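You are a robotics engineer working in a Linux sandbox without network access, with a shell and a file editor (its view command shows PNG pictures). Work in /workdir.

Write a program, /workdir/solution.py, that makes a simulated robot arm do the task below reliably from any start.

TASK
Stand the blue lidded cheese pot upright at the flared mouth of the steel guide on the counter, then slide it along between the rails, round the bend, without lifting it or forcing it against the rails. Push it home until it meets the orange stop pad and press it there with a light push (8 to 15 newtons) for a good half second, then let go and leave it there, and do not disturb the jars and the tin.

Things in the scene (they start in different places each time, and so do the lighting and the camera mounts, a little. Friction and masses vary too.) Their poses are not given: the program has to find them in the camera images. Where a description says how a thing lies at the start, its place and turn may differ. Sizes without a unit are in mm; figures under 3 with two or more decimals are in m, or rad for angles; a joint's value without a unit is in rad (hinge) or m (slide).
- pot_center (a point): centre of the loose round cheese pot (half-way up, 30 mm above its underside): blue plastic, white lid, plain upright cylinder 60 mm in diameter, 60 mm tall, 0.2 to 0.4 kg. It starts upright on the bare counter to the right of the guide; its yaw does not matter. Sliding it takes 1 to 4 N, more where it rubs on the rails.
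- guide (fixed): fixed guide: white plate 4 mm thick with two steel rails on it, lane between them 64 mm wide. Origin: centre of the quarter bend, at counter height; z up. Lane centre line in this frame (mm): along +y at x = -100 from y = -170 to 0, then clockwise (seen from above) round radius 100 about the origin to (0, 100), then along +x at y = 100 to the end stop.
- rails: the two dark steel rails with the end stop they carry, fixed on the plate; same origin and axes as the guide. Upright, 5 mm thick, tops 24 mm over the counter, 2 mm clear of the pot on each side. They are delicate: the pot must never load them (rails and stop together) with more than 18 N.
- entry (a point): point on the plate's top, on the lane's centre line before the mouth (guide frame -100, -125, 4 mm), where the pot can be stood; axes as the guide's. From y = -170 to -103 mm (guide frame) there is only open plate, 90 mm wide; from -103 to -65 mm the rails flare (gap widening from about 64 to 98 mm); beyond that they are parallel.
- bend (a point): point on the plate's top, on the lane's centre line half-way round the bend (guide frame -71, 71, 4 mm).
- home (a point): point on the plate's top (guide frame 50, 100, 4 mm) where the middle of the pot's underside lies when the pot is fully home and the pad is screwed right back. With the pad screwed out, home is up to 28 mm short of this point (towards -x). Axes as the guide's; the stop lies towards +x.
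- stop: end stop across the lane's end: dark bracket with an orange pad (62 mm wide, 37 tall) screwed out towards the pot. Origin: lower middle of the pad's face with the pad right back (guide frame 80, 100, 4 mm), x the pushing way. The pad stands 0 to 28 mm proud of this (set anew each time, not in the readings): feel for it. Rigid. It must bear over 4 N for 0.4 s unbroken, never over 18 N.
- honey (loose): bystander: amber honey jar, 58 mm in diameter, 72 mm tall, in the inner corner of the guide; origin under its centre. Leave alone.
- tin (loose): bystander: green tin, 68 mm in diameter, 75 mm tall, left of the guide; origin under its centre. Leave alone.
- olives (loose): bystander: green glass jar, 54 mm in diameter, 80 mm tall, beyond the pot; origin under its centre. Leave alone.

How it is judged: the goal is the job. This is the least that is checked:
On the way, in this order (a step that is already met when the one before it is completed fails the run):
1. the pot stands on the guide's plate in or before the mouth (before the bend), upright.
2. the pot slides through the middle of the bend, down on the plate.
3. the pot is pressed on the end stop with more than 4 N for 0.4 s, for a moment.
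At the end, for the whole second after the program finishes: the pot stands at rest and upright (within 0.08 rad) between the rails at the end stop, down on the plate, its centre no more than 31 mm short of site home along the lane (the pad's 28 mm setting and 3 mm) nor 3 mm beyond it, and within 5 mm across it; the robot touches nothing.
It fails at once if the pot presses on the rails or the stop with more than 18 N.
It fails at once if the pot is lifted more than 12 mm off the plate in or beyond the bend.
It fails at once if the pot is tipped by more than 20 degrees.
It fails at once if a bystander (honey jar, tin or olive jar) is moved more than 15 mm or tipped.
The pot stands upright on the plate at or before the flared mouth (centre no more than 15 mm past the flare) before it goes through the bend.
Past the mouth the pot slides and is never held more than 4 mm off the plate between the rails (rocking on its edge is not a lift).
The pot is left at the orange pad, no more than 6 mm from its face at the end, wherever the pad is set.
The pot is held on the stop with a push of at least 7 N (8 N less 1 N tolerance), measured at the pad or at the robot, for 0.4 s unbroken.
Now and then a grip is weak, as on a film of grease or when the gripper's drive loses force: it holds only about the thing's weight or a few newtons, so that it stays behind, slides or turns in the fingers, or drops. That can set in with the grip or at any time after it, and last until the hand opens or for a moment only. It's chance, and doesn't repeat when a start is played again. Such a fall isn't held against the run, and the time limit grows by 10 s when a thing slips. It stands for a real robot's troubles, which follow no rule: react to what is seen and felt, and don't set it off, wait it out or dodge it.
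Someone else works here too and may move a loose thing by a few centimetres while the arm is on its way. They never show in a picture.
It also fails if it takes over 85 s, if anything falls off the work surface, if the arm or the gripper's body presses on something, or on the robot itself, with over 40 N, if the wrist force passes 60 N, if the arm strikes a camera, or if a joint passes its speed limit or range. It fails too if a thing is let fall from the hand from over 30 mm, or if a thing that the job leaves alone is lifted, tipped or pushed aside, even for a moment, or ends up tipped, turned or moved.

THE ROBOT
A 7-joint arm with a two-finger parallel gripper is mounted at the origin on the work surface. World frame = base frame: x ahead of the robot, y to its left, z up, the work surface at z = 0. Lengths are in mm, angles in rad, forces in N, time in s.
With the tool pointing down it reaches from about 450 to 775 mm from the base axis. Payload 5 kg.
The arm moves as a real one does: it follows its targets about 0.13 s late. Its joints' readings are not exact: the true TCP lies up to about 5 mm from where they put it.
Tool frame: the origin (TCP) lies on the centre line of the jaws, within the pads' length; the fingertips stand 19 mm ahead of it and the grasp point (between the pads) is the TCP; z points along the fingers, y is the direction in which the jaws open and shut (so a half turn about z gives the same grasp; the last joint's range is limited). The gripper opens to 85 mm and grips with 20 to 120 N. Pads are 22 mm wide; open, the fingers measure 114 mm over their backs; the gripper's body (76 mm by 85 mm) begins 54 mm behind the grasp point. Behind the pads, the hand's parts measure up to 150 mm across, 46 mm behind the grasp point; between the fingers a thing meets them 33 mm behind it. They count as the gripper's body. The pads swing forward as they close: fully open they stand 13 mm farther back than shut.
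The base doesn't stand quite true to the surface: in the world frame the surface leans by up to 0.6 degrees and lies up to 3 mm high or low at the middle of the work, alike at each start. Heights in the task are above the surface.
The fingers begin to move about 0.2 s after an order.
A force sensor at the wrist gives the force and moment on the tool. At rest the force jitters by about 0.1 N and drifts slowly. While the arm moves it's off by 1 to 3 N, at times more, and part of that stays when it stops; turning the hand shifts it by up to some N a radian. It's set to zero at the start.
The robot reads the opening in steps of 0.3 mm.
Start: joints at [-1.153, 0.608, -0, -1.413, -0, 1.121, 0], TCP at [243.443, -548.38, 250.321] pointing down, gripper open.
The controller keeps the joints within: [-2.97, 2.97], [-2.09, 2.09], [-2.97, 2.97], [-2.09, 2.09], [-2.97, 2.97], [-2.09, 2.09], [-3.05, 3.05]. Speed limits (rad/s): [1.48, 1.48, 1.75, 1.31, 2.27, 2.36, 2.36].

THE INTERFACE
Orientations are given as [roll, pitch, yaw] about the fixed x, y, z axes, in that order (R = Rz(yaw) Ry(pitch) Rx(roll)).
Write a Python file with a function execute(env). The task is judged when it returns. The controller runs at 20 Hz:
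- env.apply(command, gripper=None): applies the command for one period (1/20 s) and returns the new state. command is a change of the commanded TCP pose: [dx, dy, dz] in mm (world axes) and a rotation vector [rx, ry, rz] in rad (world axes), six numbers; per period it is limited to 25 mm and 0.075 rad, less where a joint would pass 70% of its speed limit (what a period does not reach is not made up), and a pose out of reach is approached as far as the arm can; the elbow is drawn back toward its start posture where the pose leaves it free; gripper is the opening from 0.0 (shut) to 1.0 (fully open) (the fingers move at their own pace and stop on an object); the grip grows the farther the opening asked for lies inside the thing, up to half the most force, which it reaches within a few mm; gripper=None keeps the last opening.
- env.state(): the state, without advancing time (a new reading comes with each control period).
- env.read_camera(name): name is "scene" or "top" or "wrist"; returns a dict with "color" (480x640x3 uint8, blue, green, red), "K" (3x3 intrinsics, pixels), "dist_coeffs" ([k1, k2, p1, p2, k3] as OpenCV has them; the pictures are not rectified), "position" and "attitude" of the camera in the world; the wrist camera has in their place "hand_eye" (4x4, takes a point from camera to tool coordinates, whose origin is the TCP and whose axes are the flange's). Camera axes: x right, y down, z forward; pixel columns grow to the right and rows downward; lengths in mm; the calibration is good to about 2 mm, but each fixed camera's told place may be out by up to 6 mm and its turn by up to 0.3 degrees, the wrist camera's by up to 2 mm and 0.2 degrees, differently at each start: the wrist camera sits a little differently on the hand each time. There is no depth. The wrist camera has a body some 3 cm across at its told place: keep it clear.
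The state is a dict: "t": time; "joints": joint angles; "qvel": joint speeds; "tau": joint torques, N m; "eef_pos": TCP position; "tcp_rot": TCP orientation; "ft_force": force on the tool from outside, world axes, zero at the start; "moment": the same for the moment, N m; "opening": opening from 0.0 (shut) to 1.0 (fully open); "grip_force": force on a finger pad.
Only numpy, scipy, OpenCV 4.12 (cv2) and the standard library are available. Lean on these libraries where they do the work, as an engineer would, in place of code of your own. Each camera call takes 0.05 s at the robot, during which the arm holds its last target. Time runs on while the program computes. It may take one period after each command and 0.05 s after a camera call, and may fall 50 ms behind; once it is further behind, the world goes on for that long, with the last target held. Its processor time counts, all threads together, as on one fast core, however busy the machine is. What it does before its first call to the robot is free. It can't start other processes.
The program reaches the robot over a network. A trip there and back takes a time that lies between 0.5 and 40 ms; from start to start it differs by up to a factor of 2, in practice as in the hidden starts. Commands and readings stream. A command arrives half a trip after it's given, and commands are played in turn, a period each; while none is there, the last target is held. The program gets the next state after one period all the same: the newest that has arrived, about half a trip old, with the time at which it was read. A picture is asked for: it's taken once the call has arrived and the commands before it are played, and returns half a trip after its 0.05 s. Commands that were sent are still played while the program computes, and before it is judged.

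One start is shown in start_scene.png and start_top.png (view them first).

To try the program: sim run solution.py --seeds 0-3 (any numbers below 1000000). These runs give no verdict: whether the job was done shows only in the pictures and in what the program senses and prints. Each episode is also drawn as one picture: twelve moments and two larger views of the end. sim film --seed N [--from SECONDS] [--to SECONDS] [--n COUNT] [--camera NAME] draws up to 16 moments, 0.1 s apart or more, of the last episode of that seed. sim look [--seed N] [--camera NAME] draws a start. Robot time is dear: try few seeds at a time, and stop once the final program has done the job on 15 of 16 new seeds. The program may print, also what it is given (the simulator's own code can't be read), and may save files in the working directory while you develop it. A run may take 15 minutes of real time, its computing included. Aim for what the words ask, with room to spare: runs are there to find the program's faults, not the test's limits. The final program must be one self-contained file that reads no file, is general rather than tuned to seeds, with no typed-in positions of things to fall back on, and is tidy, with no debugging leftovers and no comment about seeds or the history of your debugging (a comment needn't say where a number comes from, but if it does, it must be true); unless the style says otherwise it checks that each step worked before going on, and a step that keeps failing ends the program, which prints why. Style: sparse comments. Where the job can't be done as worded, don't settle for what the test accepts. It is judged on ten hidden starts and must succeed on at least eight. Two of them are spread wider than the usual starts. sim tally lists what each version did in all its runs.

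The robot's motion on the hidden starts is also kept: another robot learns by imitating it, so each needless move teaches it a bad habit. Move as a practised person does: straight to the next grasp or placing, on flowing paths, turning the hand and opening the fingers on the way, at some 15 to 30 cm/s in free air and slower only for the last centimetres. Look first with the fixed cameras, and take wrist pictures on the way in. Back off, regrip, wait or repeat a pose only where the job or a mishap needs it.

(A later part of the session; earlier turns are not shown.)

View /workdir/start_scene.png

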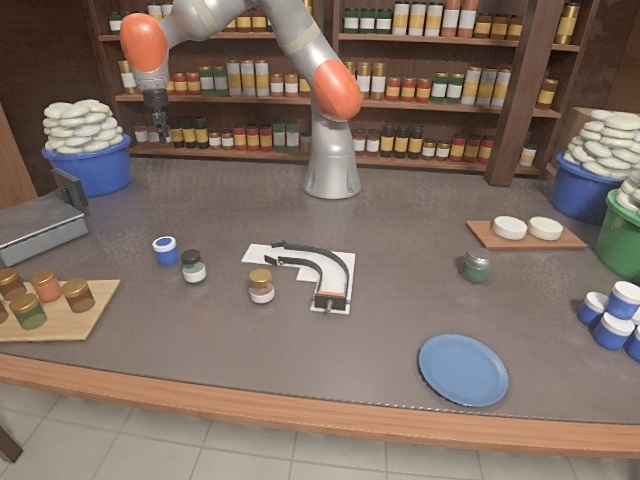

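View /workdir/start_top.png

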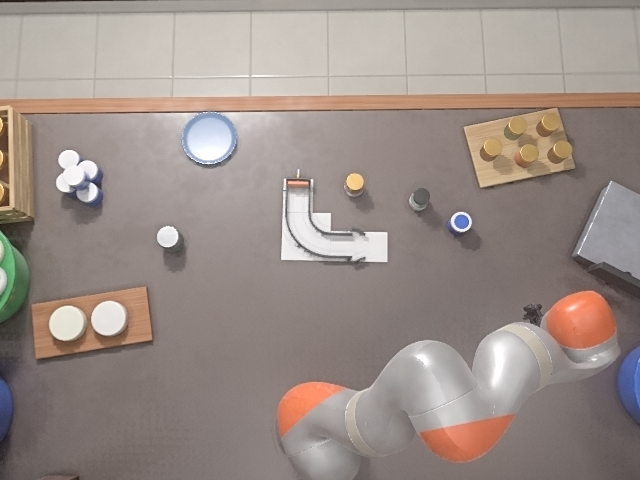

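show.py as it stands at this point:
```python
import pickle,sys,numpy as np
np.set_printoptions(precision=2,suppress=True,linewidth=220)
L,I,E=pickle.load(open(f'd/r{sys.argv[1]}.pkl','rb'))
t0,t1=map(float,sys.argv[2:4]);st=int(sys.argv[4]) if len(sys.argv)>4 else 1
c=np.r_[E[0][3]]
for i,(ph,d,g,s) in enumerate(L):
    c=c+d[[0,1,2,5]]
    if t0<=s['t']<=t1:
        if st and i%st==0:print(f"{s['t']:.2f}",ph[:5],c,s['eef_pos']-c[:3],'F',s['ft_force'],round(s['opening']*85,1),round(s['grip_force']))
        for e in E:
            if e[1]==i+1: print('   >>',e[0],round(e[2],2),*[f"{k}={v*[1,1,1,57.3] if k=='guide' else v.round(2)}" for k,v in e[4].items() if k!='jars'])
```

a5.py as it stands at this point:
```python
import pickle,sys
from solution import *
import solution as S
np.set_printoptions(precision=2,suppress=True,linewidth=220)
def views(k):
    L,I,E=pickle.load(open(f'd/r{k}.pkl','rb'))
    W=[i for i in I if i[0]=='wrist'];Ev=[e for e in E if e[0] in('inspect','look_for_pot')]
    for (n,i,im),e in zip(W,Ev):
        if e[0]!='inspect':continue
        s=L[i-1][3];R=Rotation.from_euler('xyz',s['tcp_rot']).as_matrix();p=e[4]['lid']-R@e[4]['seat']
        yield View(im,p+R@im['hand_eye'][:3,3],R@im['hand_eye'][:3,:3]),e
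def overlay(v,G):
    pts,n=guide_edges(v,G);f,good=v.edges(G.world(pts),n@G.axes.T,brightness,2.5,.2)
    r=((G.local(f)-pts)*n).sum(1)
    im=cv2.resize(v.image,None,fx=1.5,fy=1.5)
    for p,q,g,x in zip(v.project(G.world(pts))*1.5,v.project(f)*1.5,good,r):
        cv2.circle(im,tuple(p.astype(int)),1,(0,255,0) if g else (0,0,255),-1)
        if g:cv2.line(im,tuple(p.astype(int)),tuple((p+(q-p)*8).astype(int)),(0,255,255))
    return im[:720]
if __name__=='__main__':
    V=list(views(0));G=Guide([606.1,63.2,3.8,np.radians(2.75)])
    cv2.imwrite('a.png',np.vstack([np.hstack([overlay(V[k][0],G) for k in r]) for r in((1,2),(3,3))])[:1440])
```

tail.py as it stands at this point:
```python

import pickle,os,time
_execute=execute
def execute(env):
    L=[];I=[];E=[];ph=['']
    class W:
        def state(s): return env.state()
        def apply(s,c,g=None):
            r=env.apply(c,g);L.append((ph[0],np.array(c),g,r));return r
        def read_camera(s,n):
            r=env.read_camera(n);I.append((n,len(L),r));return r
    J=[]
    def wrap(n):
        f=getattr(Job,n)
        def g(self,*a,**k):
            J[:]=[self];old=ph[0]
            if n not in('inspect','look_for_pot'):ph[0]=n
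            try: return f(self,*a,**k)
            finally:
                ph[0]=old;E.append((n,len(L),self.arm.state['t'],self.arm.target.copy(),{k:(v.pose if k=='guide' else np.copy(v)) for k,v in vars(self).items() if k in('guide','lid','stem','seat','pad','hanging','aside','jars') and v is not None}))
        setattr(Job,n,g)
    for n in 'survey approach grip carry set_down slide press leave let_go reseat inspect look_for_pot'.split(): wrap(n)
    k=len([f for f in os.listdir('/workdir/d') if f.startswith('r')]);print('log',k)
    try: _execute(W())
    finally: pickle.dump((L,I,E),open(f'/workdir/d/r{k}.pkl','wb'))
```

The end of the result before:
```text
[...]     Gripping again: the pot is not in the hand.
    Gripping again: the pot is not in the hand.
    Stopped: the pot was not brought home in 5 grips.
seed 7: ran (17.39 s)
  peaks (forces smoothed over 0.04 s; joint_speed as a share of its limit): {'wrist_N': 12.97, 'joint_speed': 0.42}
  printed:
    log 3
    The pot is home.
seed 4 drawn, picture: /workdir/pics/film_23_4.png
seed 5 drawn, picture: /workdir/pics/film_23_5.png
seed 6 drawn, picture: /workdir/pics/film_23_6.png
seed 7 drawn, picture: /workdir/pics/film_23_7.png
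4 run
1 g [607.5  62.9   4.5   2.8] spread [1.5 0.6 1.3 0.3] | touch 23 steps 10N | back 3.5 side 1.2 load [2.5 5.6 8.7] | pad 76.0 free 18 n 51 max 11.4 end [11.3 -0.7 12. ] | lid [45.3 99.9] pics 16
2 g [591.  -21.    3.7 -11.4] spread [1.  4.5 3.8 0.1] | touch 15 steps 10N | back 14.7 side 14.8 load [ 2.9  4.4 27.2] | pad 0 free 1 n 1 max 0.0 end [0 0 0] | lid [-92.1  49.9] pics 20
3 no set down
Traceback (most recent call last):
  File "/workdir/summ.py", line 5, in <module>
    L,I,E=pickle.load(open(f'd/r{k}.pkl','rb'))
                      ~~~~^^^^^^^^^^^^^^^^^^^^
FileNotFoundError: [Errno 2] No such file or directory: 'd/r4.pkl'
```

```bash
cd /workdir; python3 - <<'E'
s=open('tail.py').read()
s=s.replace("    k=len([f for f in os.listdir('/workdir/d') if f.startswith('r')]);print('log',k)\n","""    for k in range(4,999):
        try: open(f'/workdir/d/r{k}.pkl','x').close();break
        except FileExistsError: pass
    print('log',k)
""")
open('tail.py','w').write(s)
E
python3 show.py 2 2 14 0; python3 show.py 2 7.5 10 1;  python3 show.py 3 0 9 0
cat > a7.py <<'E'
from a5 import *
V=list(views(2));ims=[overlay(v,Guide(e[4]['guide'])) for v,e in V[1:7]]
L,I,E=pickle.load(open('d/r3.pkl','rb'));W=[cv2.resize(i[2]['color'],(960,720)) for i in I if i[0]=='wrist']
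ims=ims[:4]+W[1:3]
cv2.imwrite('a.png',np.vstack([np.hstack(ims[i:i+2]) for i in(0,2,4)]))
E
python3 a7.py
```

View /workdir/a.png

```text
   >> approach 2.6 stem=[ 0.  0. 61.] guide=[596.82  -7.99   0.   -11.83] lid=[ 449.67 -486.5    64.07]
   >> grip 3.17 seat=[ -0.08   0.   -16.67] stem=[ 0.  0. 61.] guide=[596.82  -7.99   3.07 -11.83] lid=[ 449.67 -486.5    64.07]
   >> inspect 3.6 seat=[  0.17   0.2  -17.54] stem=[ 0.17  0.32 61.  ] guide=[596.82  -7.99   3.07 -11.83] lid=[ 449.68 -484.06   75.3 ]
   >> inspect 5.18 seat=[  0.15   0.22 -17.58] stem=[ 0.12  0.55 61.  ] guide=[592.2  -15.28   2.22 -11.51] lid=[ 463.87 -166.27   77.92]
   >> inspect 5.77 seat=[  0.04   0.27 -17.4 ] stem=[ 0.04  0.55 61.  ] guide=[591.64 -17.69   2.03 -11.43] lid=[ 468.92 -119.71   72.02]
   >> carry 5.77 seat=[  0.04   0.27 -17.4 ] stem=[ 0.04  0.55 61.  ] guide=[591.64 -17.69   2.03 -11.43] lid=[ 468.92 -119.71   72.02]
   >> inspect 6.6 seat=[  0.06   0.28 -17.46] stem=[-0.09  0.45 61.  ] guide=[591.61 -17.71   2.   -11.41] lid=[ 468.5  -121.84   67.37] hanging=[ 0.28 -0.1  -2.95]
   >> set_down 6.6 seat=[  0.06   0.28 -17.46] stem=[-0.09  0.45 61.  ] guide=[591.61 -17.71   2.   -11.41] lid=[ 468.5  -121.84   67.37] hanging=[ 0.28 -0.1  -2.95]
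   >> inspect 8.18 seat=[  0.12   0.28 -17.51] stem=[-0.09  0.45 61.  ] guide=[590.89 -19.45   1.3  -11.42] lid=[485.81 -37.52  67.52] hanging=[ 0.28 -0.1  -2.95] aside=0.0
   >> inspect 9.15 seat=[  0.21   0.29 -17.73] stem=[-0.09  0.45 61.  ] guide=[590.97 -21.63   4.01 -11.46] lid=[500.14  23.14  67.8 ] hanging=[ 0.28 -0.1  -2.95] aside=0.02
   >> inspect 9.32 seat=[  0.17   0.3  -17.7 ] stem=[-0.09  0.45 61.  ] guide=[590.78 -21.45   3.27 -11.48] lid=[502.26  28.96  67.82] hanging=[ 0.28 -0.1  -2.95] aside=0.6
   >> inspect 9.7 seat=[  0.21   0.29 -17.67] stem=[-0.09  0.45 61.  ] guide=[590.99 -22.17   5.08 -11.51] lid=[502.25  29.51  67.79] hanging=[ 0.28 -0.1  -2.95] aside=1.08
   >> inspect 9.88 seat=[  0.17   0.3  -17.69] stem=[-0.09  0.45 61.  ] guide=[590.83 -21.55   3.83 -11.44] lid=[503.9   33.04  67.83] hanging=[ 0.28 -0.1  -2.95] aside=1.49
   >> inspect 10.27 seat=[  0.22   0.29 -17.7 ] stem=[-0.09  0.45 61.  ] guide=[590.92 -21.16   3.52 -11.48] lid=[504.45  34.55  67.84] hanging=[ 0.28 -0.1  -2.95] aside=1.91
   >> inspect 10.44 seat=[  0.18   0.3  -17.7 ] stem=[-0.09  0.45 61.  ] guide=[590.69 -22.23   3.84 -11.48] lid=[505.98  37.71  67.86] hanging=[ 0.28 -0.1  -2.95] aside=2.36
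   >> inspect 10.82 seat=[  0.21   0.29 -17.69] stem=[-0.09  0.45 61.  ] guide=[590.78 -21.7    3.97 -11.45] lid=[506.49  39.    67.85] hanging=[ 0.28 -0.1  -2.95] aside=2.8
   >> inspect 11.04 seat=[  0.16   0.29 -17.64] stem=[-0.09  0.45 61.  ] guide=[590.65 -22.16   3.73 -11.43] lid=[508.68  42.75  67.85] hanging=[ 0.28 -0.1  -2.95] aside=3.0
   >> inspect 11.47 seat=[  0.17   0.29 -17.7 ] stem=[-0.09  0.45 61.  ] guide=[590.71 -21.8    3.84 -11.43] lid=[510.51  45.68  67.91] hanging=[ 0.28 -0.1  -2.95] aside=3.0
   >> inspect 11.85 seat=[  0.22   0.28 -17.7 ] stem=[-0.09  0.45 61.  ] guide=[591.   -21.04   3.65 -11.42] lid=[510.62  46.08  67.92] hanging=[ 0.28 -0.1  -2.95] aside=3.0
   >> slide 11.9 seat=[  0.22   0.28 -17.7 ] stem=[-0.09  0.45 61.  ] guide=[591.   -21.04   3.65 -11.42] lid=[510.62  46.08  67.92] hanging=[ 0.28 -0.1  -2.95] aside=3.0
7.50 slide [479.06 -70.11  49.96  -0.21] [-1.97 -9.97  0.02] F [-0.17 -1.26  0.59] 58.5 65
7.55 slide [479.75 -66.68  49.96  -0.21] [-1.97 -9.98  0.02] F [-0.31 -1.57  1.12] 58.5 65
7.60 slide [480.44 -63.25  49.97  -0.21] [-1.97 -9.98  0.02] F [ 0.05 -1.48  1.26] 58.5 65
7.65 slide [481.14 -59.82  49.97  -0.21] [-1.97 -9.98  0.01] F [-0.46 -1.71  0.79] 58.5 65
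7.70 slide [481.83 -56.38  49.97  -0.21] [-1.97 -9.99  0.02] F [-0.07 -1.17  0.41] 58.5 65
7.75 slide [482.52 -52.95  49.98  -0.21] [-1.97 -9.98  0.01] F [-0.18 -1.31  0.29] 58.5 65
7.80 slide [483.21 -49.52  49.98  -0.21] [-1.97 -9.99  0.01] F [-0.63 -1.21  0.99] 58.5 65
7.85 slide [483.91 -46.09  49.98  -0.21] [-1.97 -9.98  0.01] F [-0.91 -1.76  0.72] 58.5 65
7.90 slide [484.6  -42.66  49.98  -0.21] [-1.97 -9.98  0.02] F [-1.13 -2.02  0.76] 58.5 65
7.95 slide [485.29 -39.23  49.98  -0.21] [-1.97 -9.99  0.01] F [-0.86 -1.7   1.15] 58.5 65
8.00 slide [485.98 -35.8   49.98  -0.21] [-1.97 -9.99  0.02] F [-0.1  -1.5   1.46] 58.5 65
8.05 slide [486.67 -32.37  49.99  -0.21] [-1.96 -9.99  0.01] F [-0.16 -0.8   1.55] 58.5 65
8.10 slide [487.37 -28.94  50.    -0.21] [-1.96 -9.99  0.01] F [ 0.14 -1.71  2.03] 58.5 65
   >> inspect 8.18 seat=[  0.12   0.28 -17.51] stem=[-0.09  0.45 61.  ] guide=[590.89 -19.45   1.3  -11.42] lid=[485.81 -37.52  67.52] hanging=[ 0.28 -0.1  -2.95] aside=0.0
8.22 slide [487.93 -25.48  50.    -0.21] [-1.03 -5.86  0.01] F [-0.28 -0.33  0.43] 58.5 65
8.28 slide [488.54 -22.03  49.99  -0.21] [-1.32 -7.65  0.01] F [-0.68 -2.3   1.13] 58.5 65
8.32 slide [489.17 -18.59  50.    -0.21] [-1.56 -8.93  0.01] F [-0.24 -2.01  0.83] 58.5 65
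8.38 slide [489.82 -15.15  50.    -0.21] [-1.7  -9.53  0.02] F [-0.57 -1.62  0.9 ] 58.5 65
8.43 slide [490.48 -11.71  50.01  -0.21] [-1.79 -9.8   0.  ] F [ 0.52 -2.02  1.09] 58.5 65
8.47 slide [491.15  -8.28  50.01  -0.21] [-1.85 -9.92  0.01] F [ 0.43 -2.01  1.42] 58.5 65
8.53 slide [491.83  -4.84  50.02  -0.21] [-1.89 -9.96  0.01] F [-0.05 -1.71  0.79] 58.5 65
8.57 slide [492.51  -1.41  50.02  -0.21] [-1.92 -9.98  0.01] F [-0.12 -1.76  0.11] 58.5 65
8.62 slide [493.2    2.02  50.01  -0.21] [-1.94 -9.98  0.02] F [-0.32 -1.69  0.67] 58.5 65
8.68 slide [493.98   5.43  50.02  -0.21] [-2.05 -9.97  0.01] F [-0.09 -0.83  1.14] 58.5 65
8.72 slide [494.88   8.81  50.02  -0.21] [-2.25 -9.92  0.01] F [ 0.57 -1.59  0.18] 58.5 65
8.78 slide [495.9   12.16  50.02  -0.21] [-2.53 -9.86  0.01] F [-0.22 -1.89  1.1 ] 58.5 65
8.82 slide [497.04  15.47  50.03  -0.21] [-2.83 -9.77  0.02] F [-0.47 -1.78  1.68] 58.5 65
8.88 slide [498.29  18.74  50.04  -0.21] [-3.16 -9.67  0.01] F [-0.18 -1.64  1.71] 58.5 65
8.93 slide [499.66  21.96  50.05  -0.21] [-3.49 -9.56  0.  ] F [-0.63 -1.6   1.78] 58.5 65
8.97 slide [501.14  25.13  50.06  -0.21] [-3.82 -9.45  0.01] F [-0.44 -1.81  2.39] 58.5 65
9.03 slide [502.73  28.25  50.07  -0.21] [-4.25 -9.32 -0.  ] F [-5.74 -3.79  6.78] 58.5 66
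9.07 slide [503.77  30.19  50.1   -0.21] [-4.3  -8.18 -0.03] F [-12.02  -5.58  15.29] 58.5 66
   >> inspect 9.15 seat=[  0.21   0.29 -17.73] stem=[-0.09  0.45 61.  ] guide=[590.97 -21.63   4.01 -11.46] lid=[500.14  23.14  67.8 ] hanging=[ 0.28 -0.1  -2.95] aside=0.02
9.20 slide [503.83  30.84  50.18  -0.21] [-2.21 -2.81 -0.09] F [-19.45  -5.33  24.13] 58.5 67
9.25 slide [501.33  27.03  50.19  -0.21] [ 0.69  2.05 -0.07] F [-18.83  -5.38  23.09] 58.5 67
   >> inspect 9.32 seat=[  0.17   0.3  -17.7 ] stem=[-0.09  0.45 61.  ] guide=[590.78 -21.45   3.27 -11.48] lid=[502.26  28.96  67.82] hanging=[ 0.28 -0.1  -2.95] aside=0.6
9.38 slide [501.27  27.39  50.17  -0.21] [ 0.38  1.23 -0.03] F [-4.98  6.29  2.56] 58.5 65
9.43 slide [501.45  28.01  50.15  -0.21] [-0.11 -0.01 -0.03] F [-3.76  4.24  1.71] 58.5 65
9.47 slide [501.86  28.91  50.14  -0.21] [-0.64 -1.09 -0.02] F [-2.66  3.01  0.81] 58.5 65
9.53 slide [502.56  30.22  50.14  -0.21] [-1.35 -2.23 -0.02] F [-4.17 -1.87  3.17] 58.5 65
9.57 slide [503.79  31.82  50.14  -0.21] [-2.43 -3.46 -0.02] F [-5.48 -3.02  5.36] 58.5 65
9.62 slide [505.1   33.95  50.14  -0.21] [-3.3  -4.7  -0.03] F [-7.77 -3.08  8.65] 58.5 66
   >> inspect 9.7 seat=[  0.21   0.29 -17.67] stem=[-0.09  0.45 61.  ] guide=[590.99 -22.17   5.08 -11.51] lid=[502.25  29.51  67.79] hanging=[ 0.28 -0.1  -2.95] aside=1.08
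9.75 slide [505.56  34.99  50.18  -0.21] [-2.23 -2.54 -0.05] F [-15.12  -4.26  18.72] 58.5 67
9.80 slide [503.05  31.41  50.18  -0.21] [ 0.63  1.77 -0.04] F [-16.84  -5.24  20.19] 58.5 67
   >> inspect 9.88 seat=[  0.17   0.3  -17.69] stem=[-0.09  0.45 61.  ] guide=[590.83 -21.55   3.83 -11.44] lid=[503.9   33.04  67.83] hanging=[ 0.28 -0.1  -2.95] aside=1.49
9.93 slide [503.09  31.87  50.17  -0.21] [ 0.22  0.84 -0.03] F [-4.18  4.9   1.77] 58.5 65
9.98 slide [503.43  32.62  50.16  -0.21] [-0.36 -0.39 -0.03] F [-3.22  3.66  1.23] 58.5 65
   >> look_for_pot 1.73 stem=[ 0.  0. 61.] guide=[565.43 -28.37  -0.   -12.25] lid=[ 496.31 -325.34   62.54]
   >> look_for_pot 2.46 stem=[ 0.  0. 61.] guide=[565.43 -28.37  -0.   -12.25] lid=[ 495.84 -326.61   63.71]
   >> approach 3.16 stem=[ 0.  0. 61.] guide=[565.43 -28.37  -0.   -12.25] lid=[ 495.84 -326.61   63.71]
   >> grip 3.74 seat=[ -0.04   0.   -16.69] stem=[ 0.  0. 61.] guide=[565.43 -28.37   2.71 -12.25] lid=[ 495.84 -326.61   63.71]
   >> inspect 4.17 seat=[ -0.04   0.   -16.69] stem=[ 0.  0. 61.] guide=[565.43 -28.37   2.71 -12.25] lid=[ 495.84 -326.61   63.71]
   >> carry 4.17 seat=[ -0.04   0.   -16.69] stem=[ 0.  0. 61.] guide=[565.43 -28.37   2.71 -12.25] lid=[ 495.84 -326.61   63.71]
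   >> look_for_pot 4.51 seat=[ -0.04   0.   -16.69] stem=[ 0.  0. 61.] guide=[565.43 -28.37   2.71 -12.25] lid=[ 490.38 -309.54   76.89]
   >> let_go 4.91 seat=[ -0.04   0.   -16.69] stem=[ 0.  0. 61.] guide=[565.43 -28.37   2.71 -12.25] lid=[ 490.38 -309.54   76.89]
   >> look_for_pot 4.99 seat=[ -0.04   0.   -16.69] stem=[ 0.  0. 61.] guide=[565.43 -28.37   2.71 -12.25] lid=[ 490.23 -309.1    77.01]
   >> look_for_pot 6.22 seat=[ -0.04   0.   -16.69] stem=[ 0.  0. 61.] guide=[565.43 -28.37   2.71 -12.25] lid=[ 492.35 -309.81   63.57]
   >> approach 6.92 seat=[ -0.04   0.   -16.69] stem=[ 0.  0. 61.] guide=[565.43 -28.37   2.71 -12.25] lid=[ 492.35 -309.81   63.57]
   >> reseat 6.92 seat=[ -0.04   0.   -16.69] stem=[ 0.  0. 61.] guide=[565.43 -28.37   2.71 -12.25] lid=[ 492.35 -309.81   63.57]
   >> grip 7.5 seat=[ -0.03   0.   -16.69] stem=[ 0.  0. 61.] guide=[565.43 -28.37   2.57 -12.25] lid=[ 492.35 -309.81   63.57]
   >> inspect 7.93 seat=[ -0.03   0.   -16.69] stem=[ 0.  0. 61.] guide=[565.43 -28.37   2.57 -12.25] lid=[ 492.35 -309.81   63.57]
   >> carry 7.93 seat=[ -0.03   0.   -16.69] stem=[ 0.  0. 61.] guide=[565.43 -28.37   2.57 -12.25] lid=[ 492.35 -309.81   63.57]
   >> look_for_pot 8.26 seat=[ -0.03   0.   -16.69] stem=[ 0.  0. 61.] guide=[565.43 -28.37   2.57 -12.25] lid=[ 486.82 -292.87   76.76]
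   >> let_go 8.66 seat=[ -0.03   0.   -16.69] stem=[ 0.  0. 61.] guide=[565.43 -28.37   2.57 -12.25] lid=[ 486.82 -292.87   76.76]
   >> look_for_pot 8.74 seat=[ -0.03   0.   -16.69] stem=[ 0.  0. 61.] guide=[565.43 -28.37   2.57 -12.25] lid=[ 486.7  -292.43   76.88]
```

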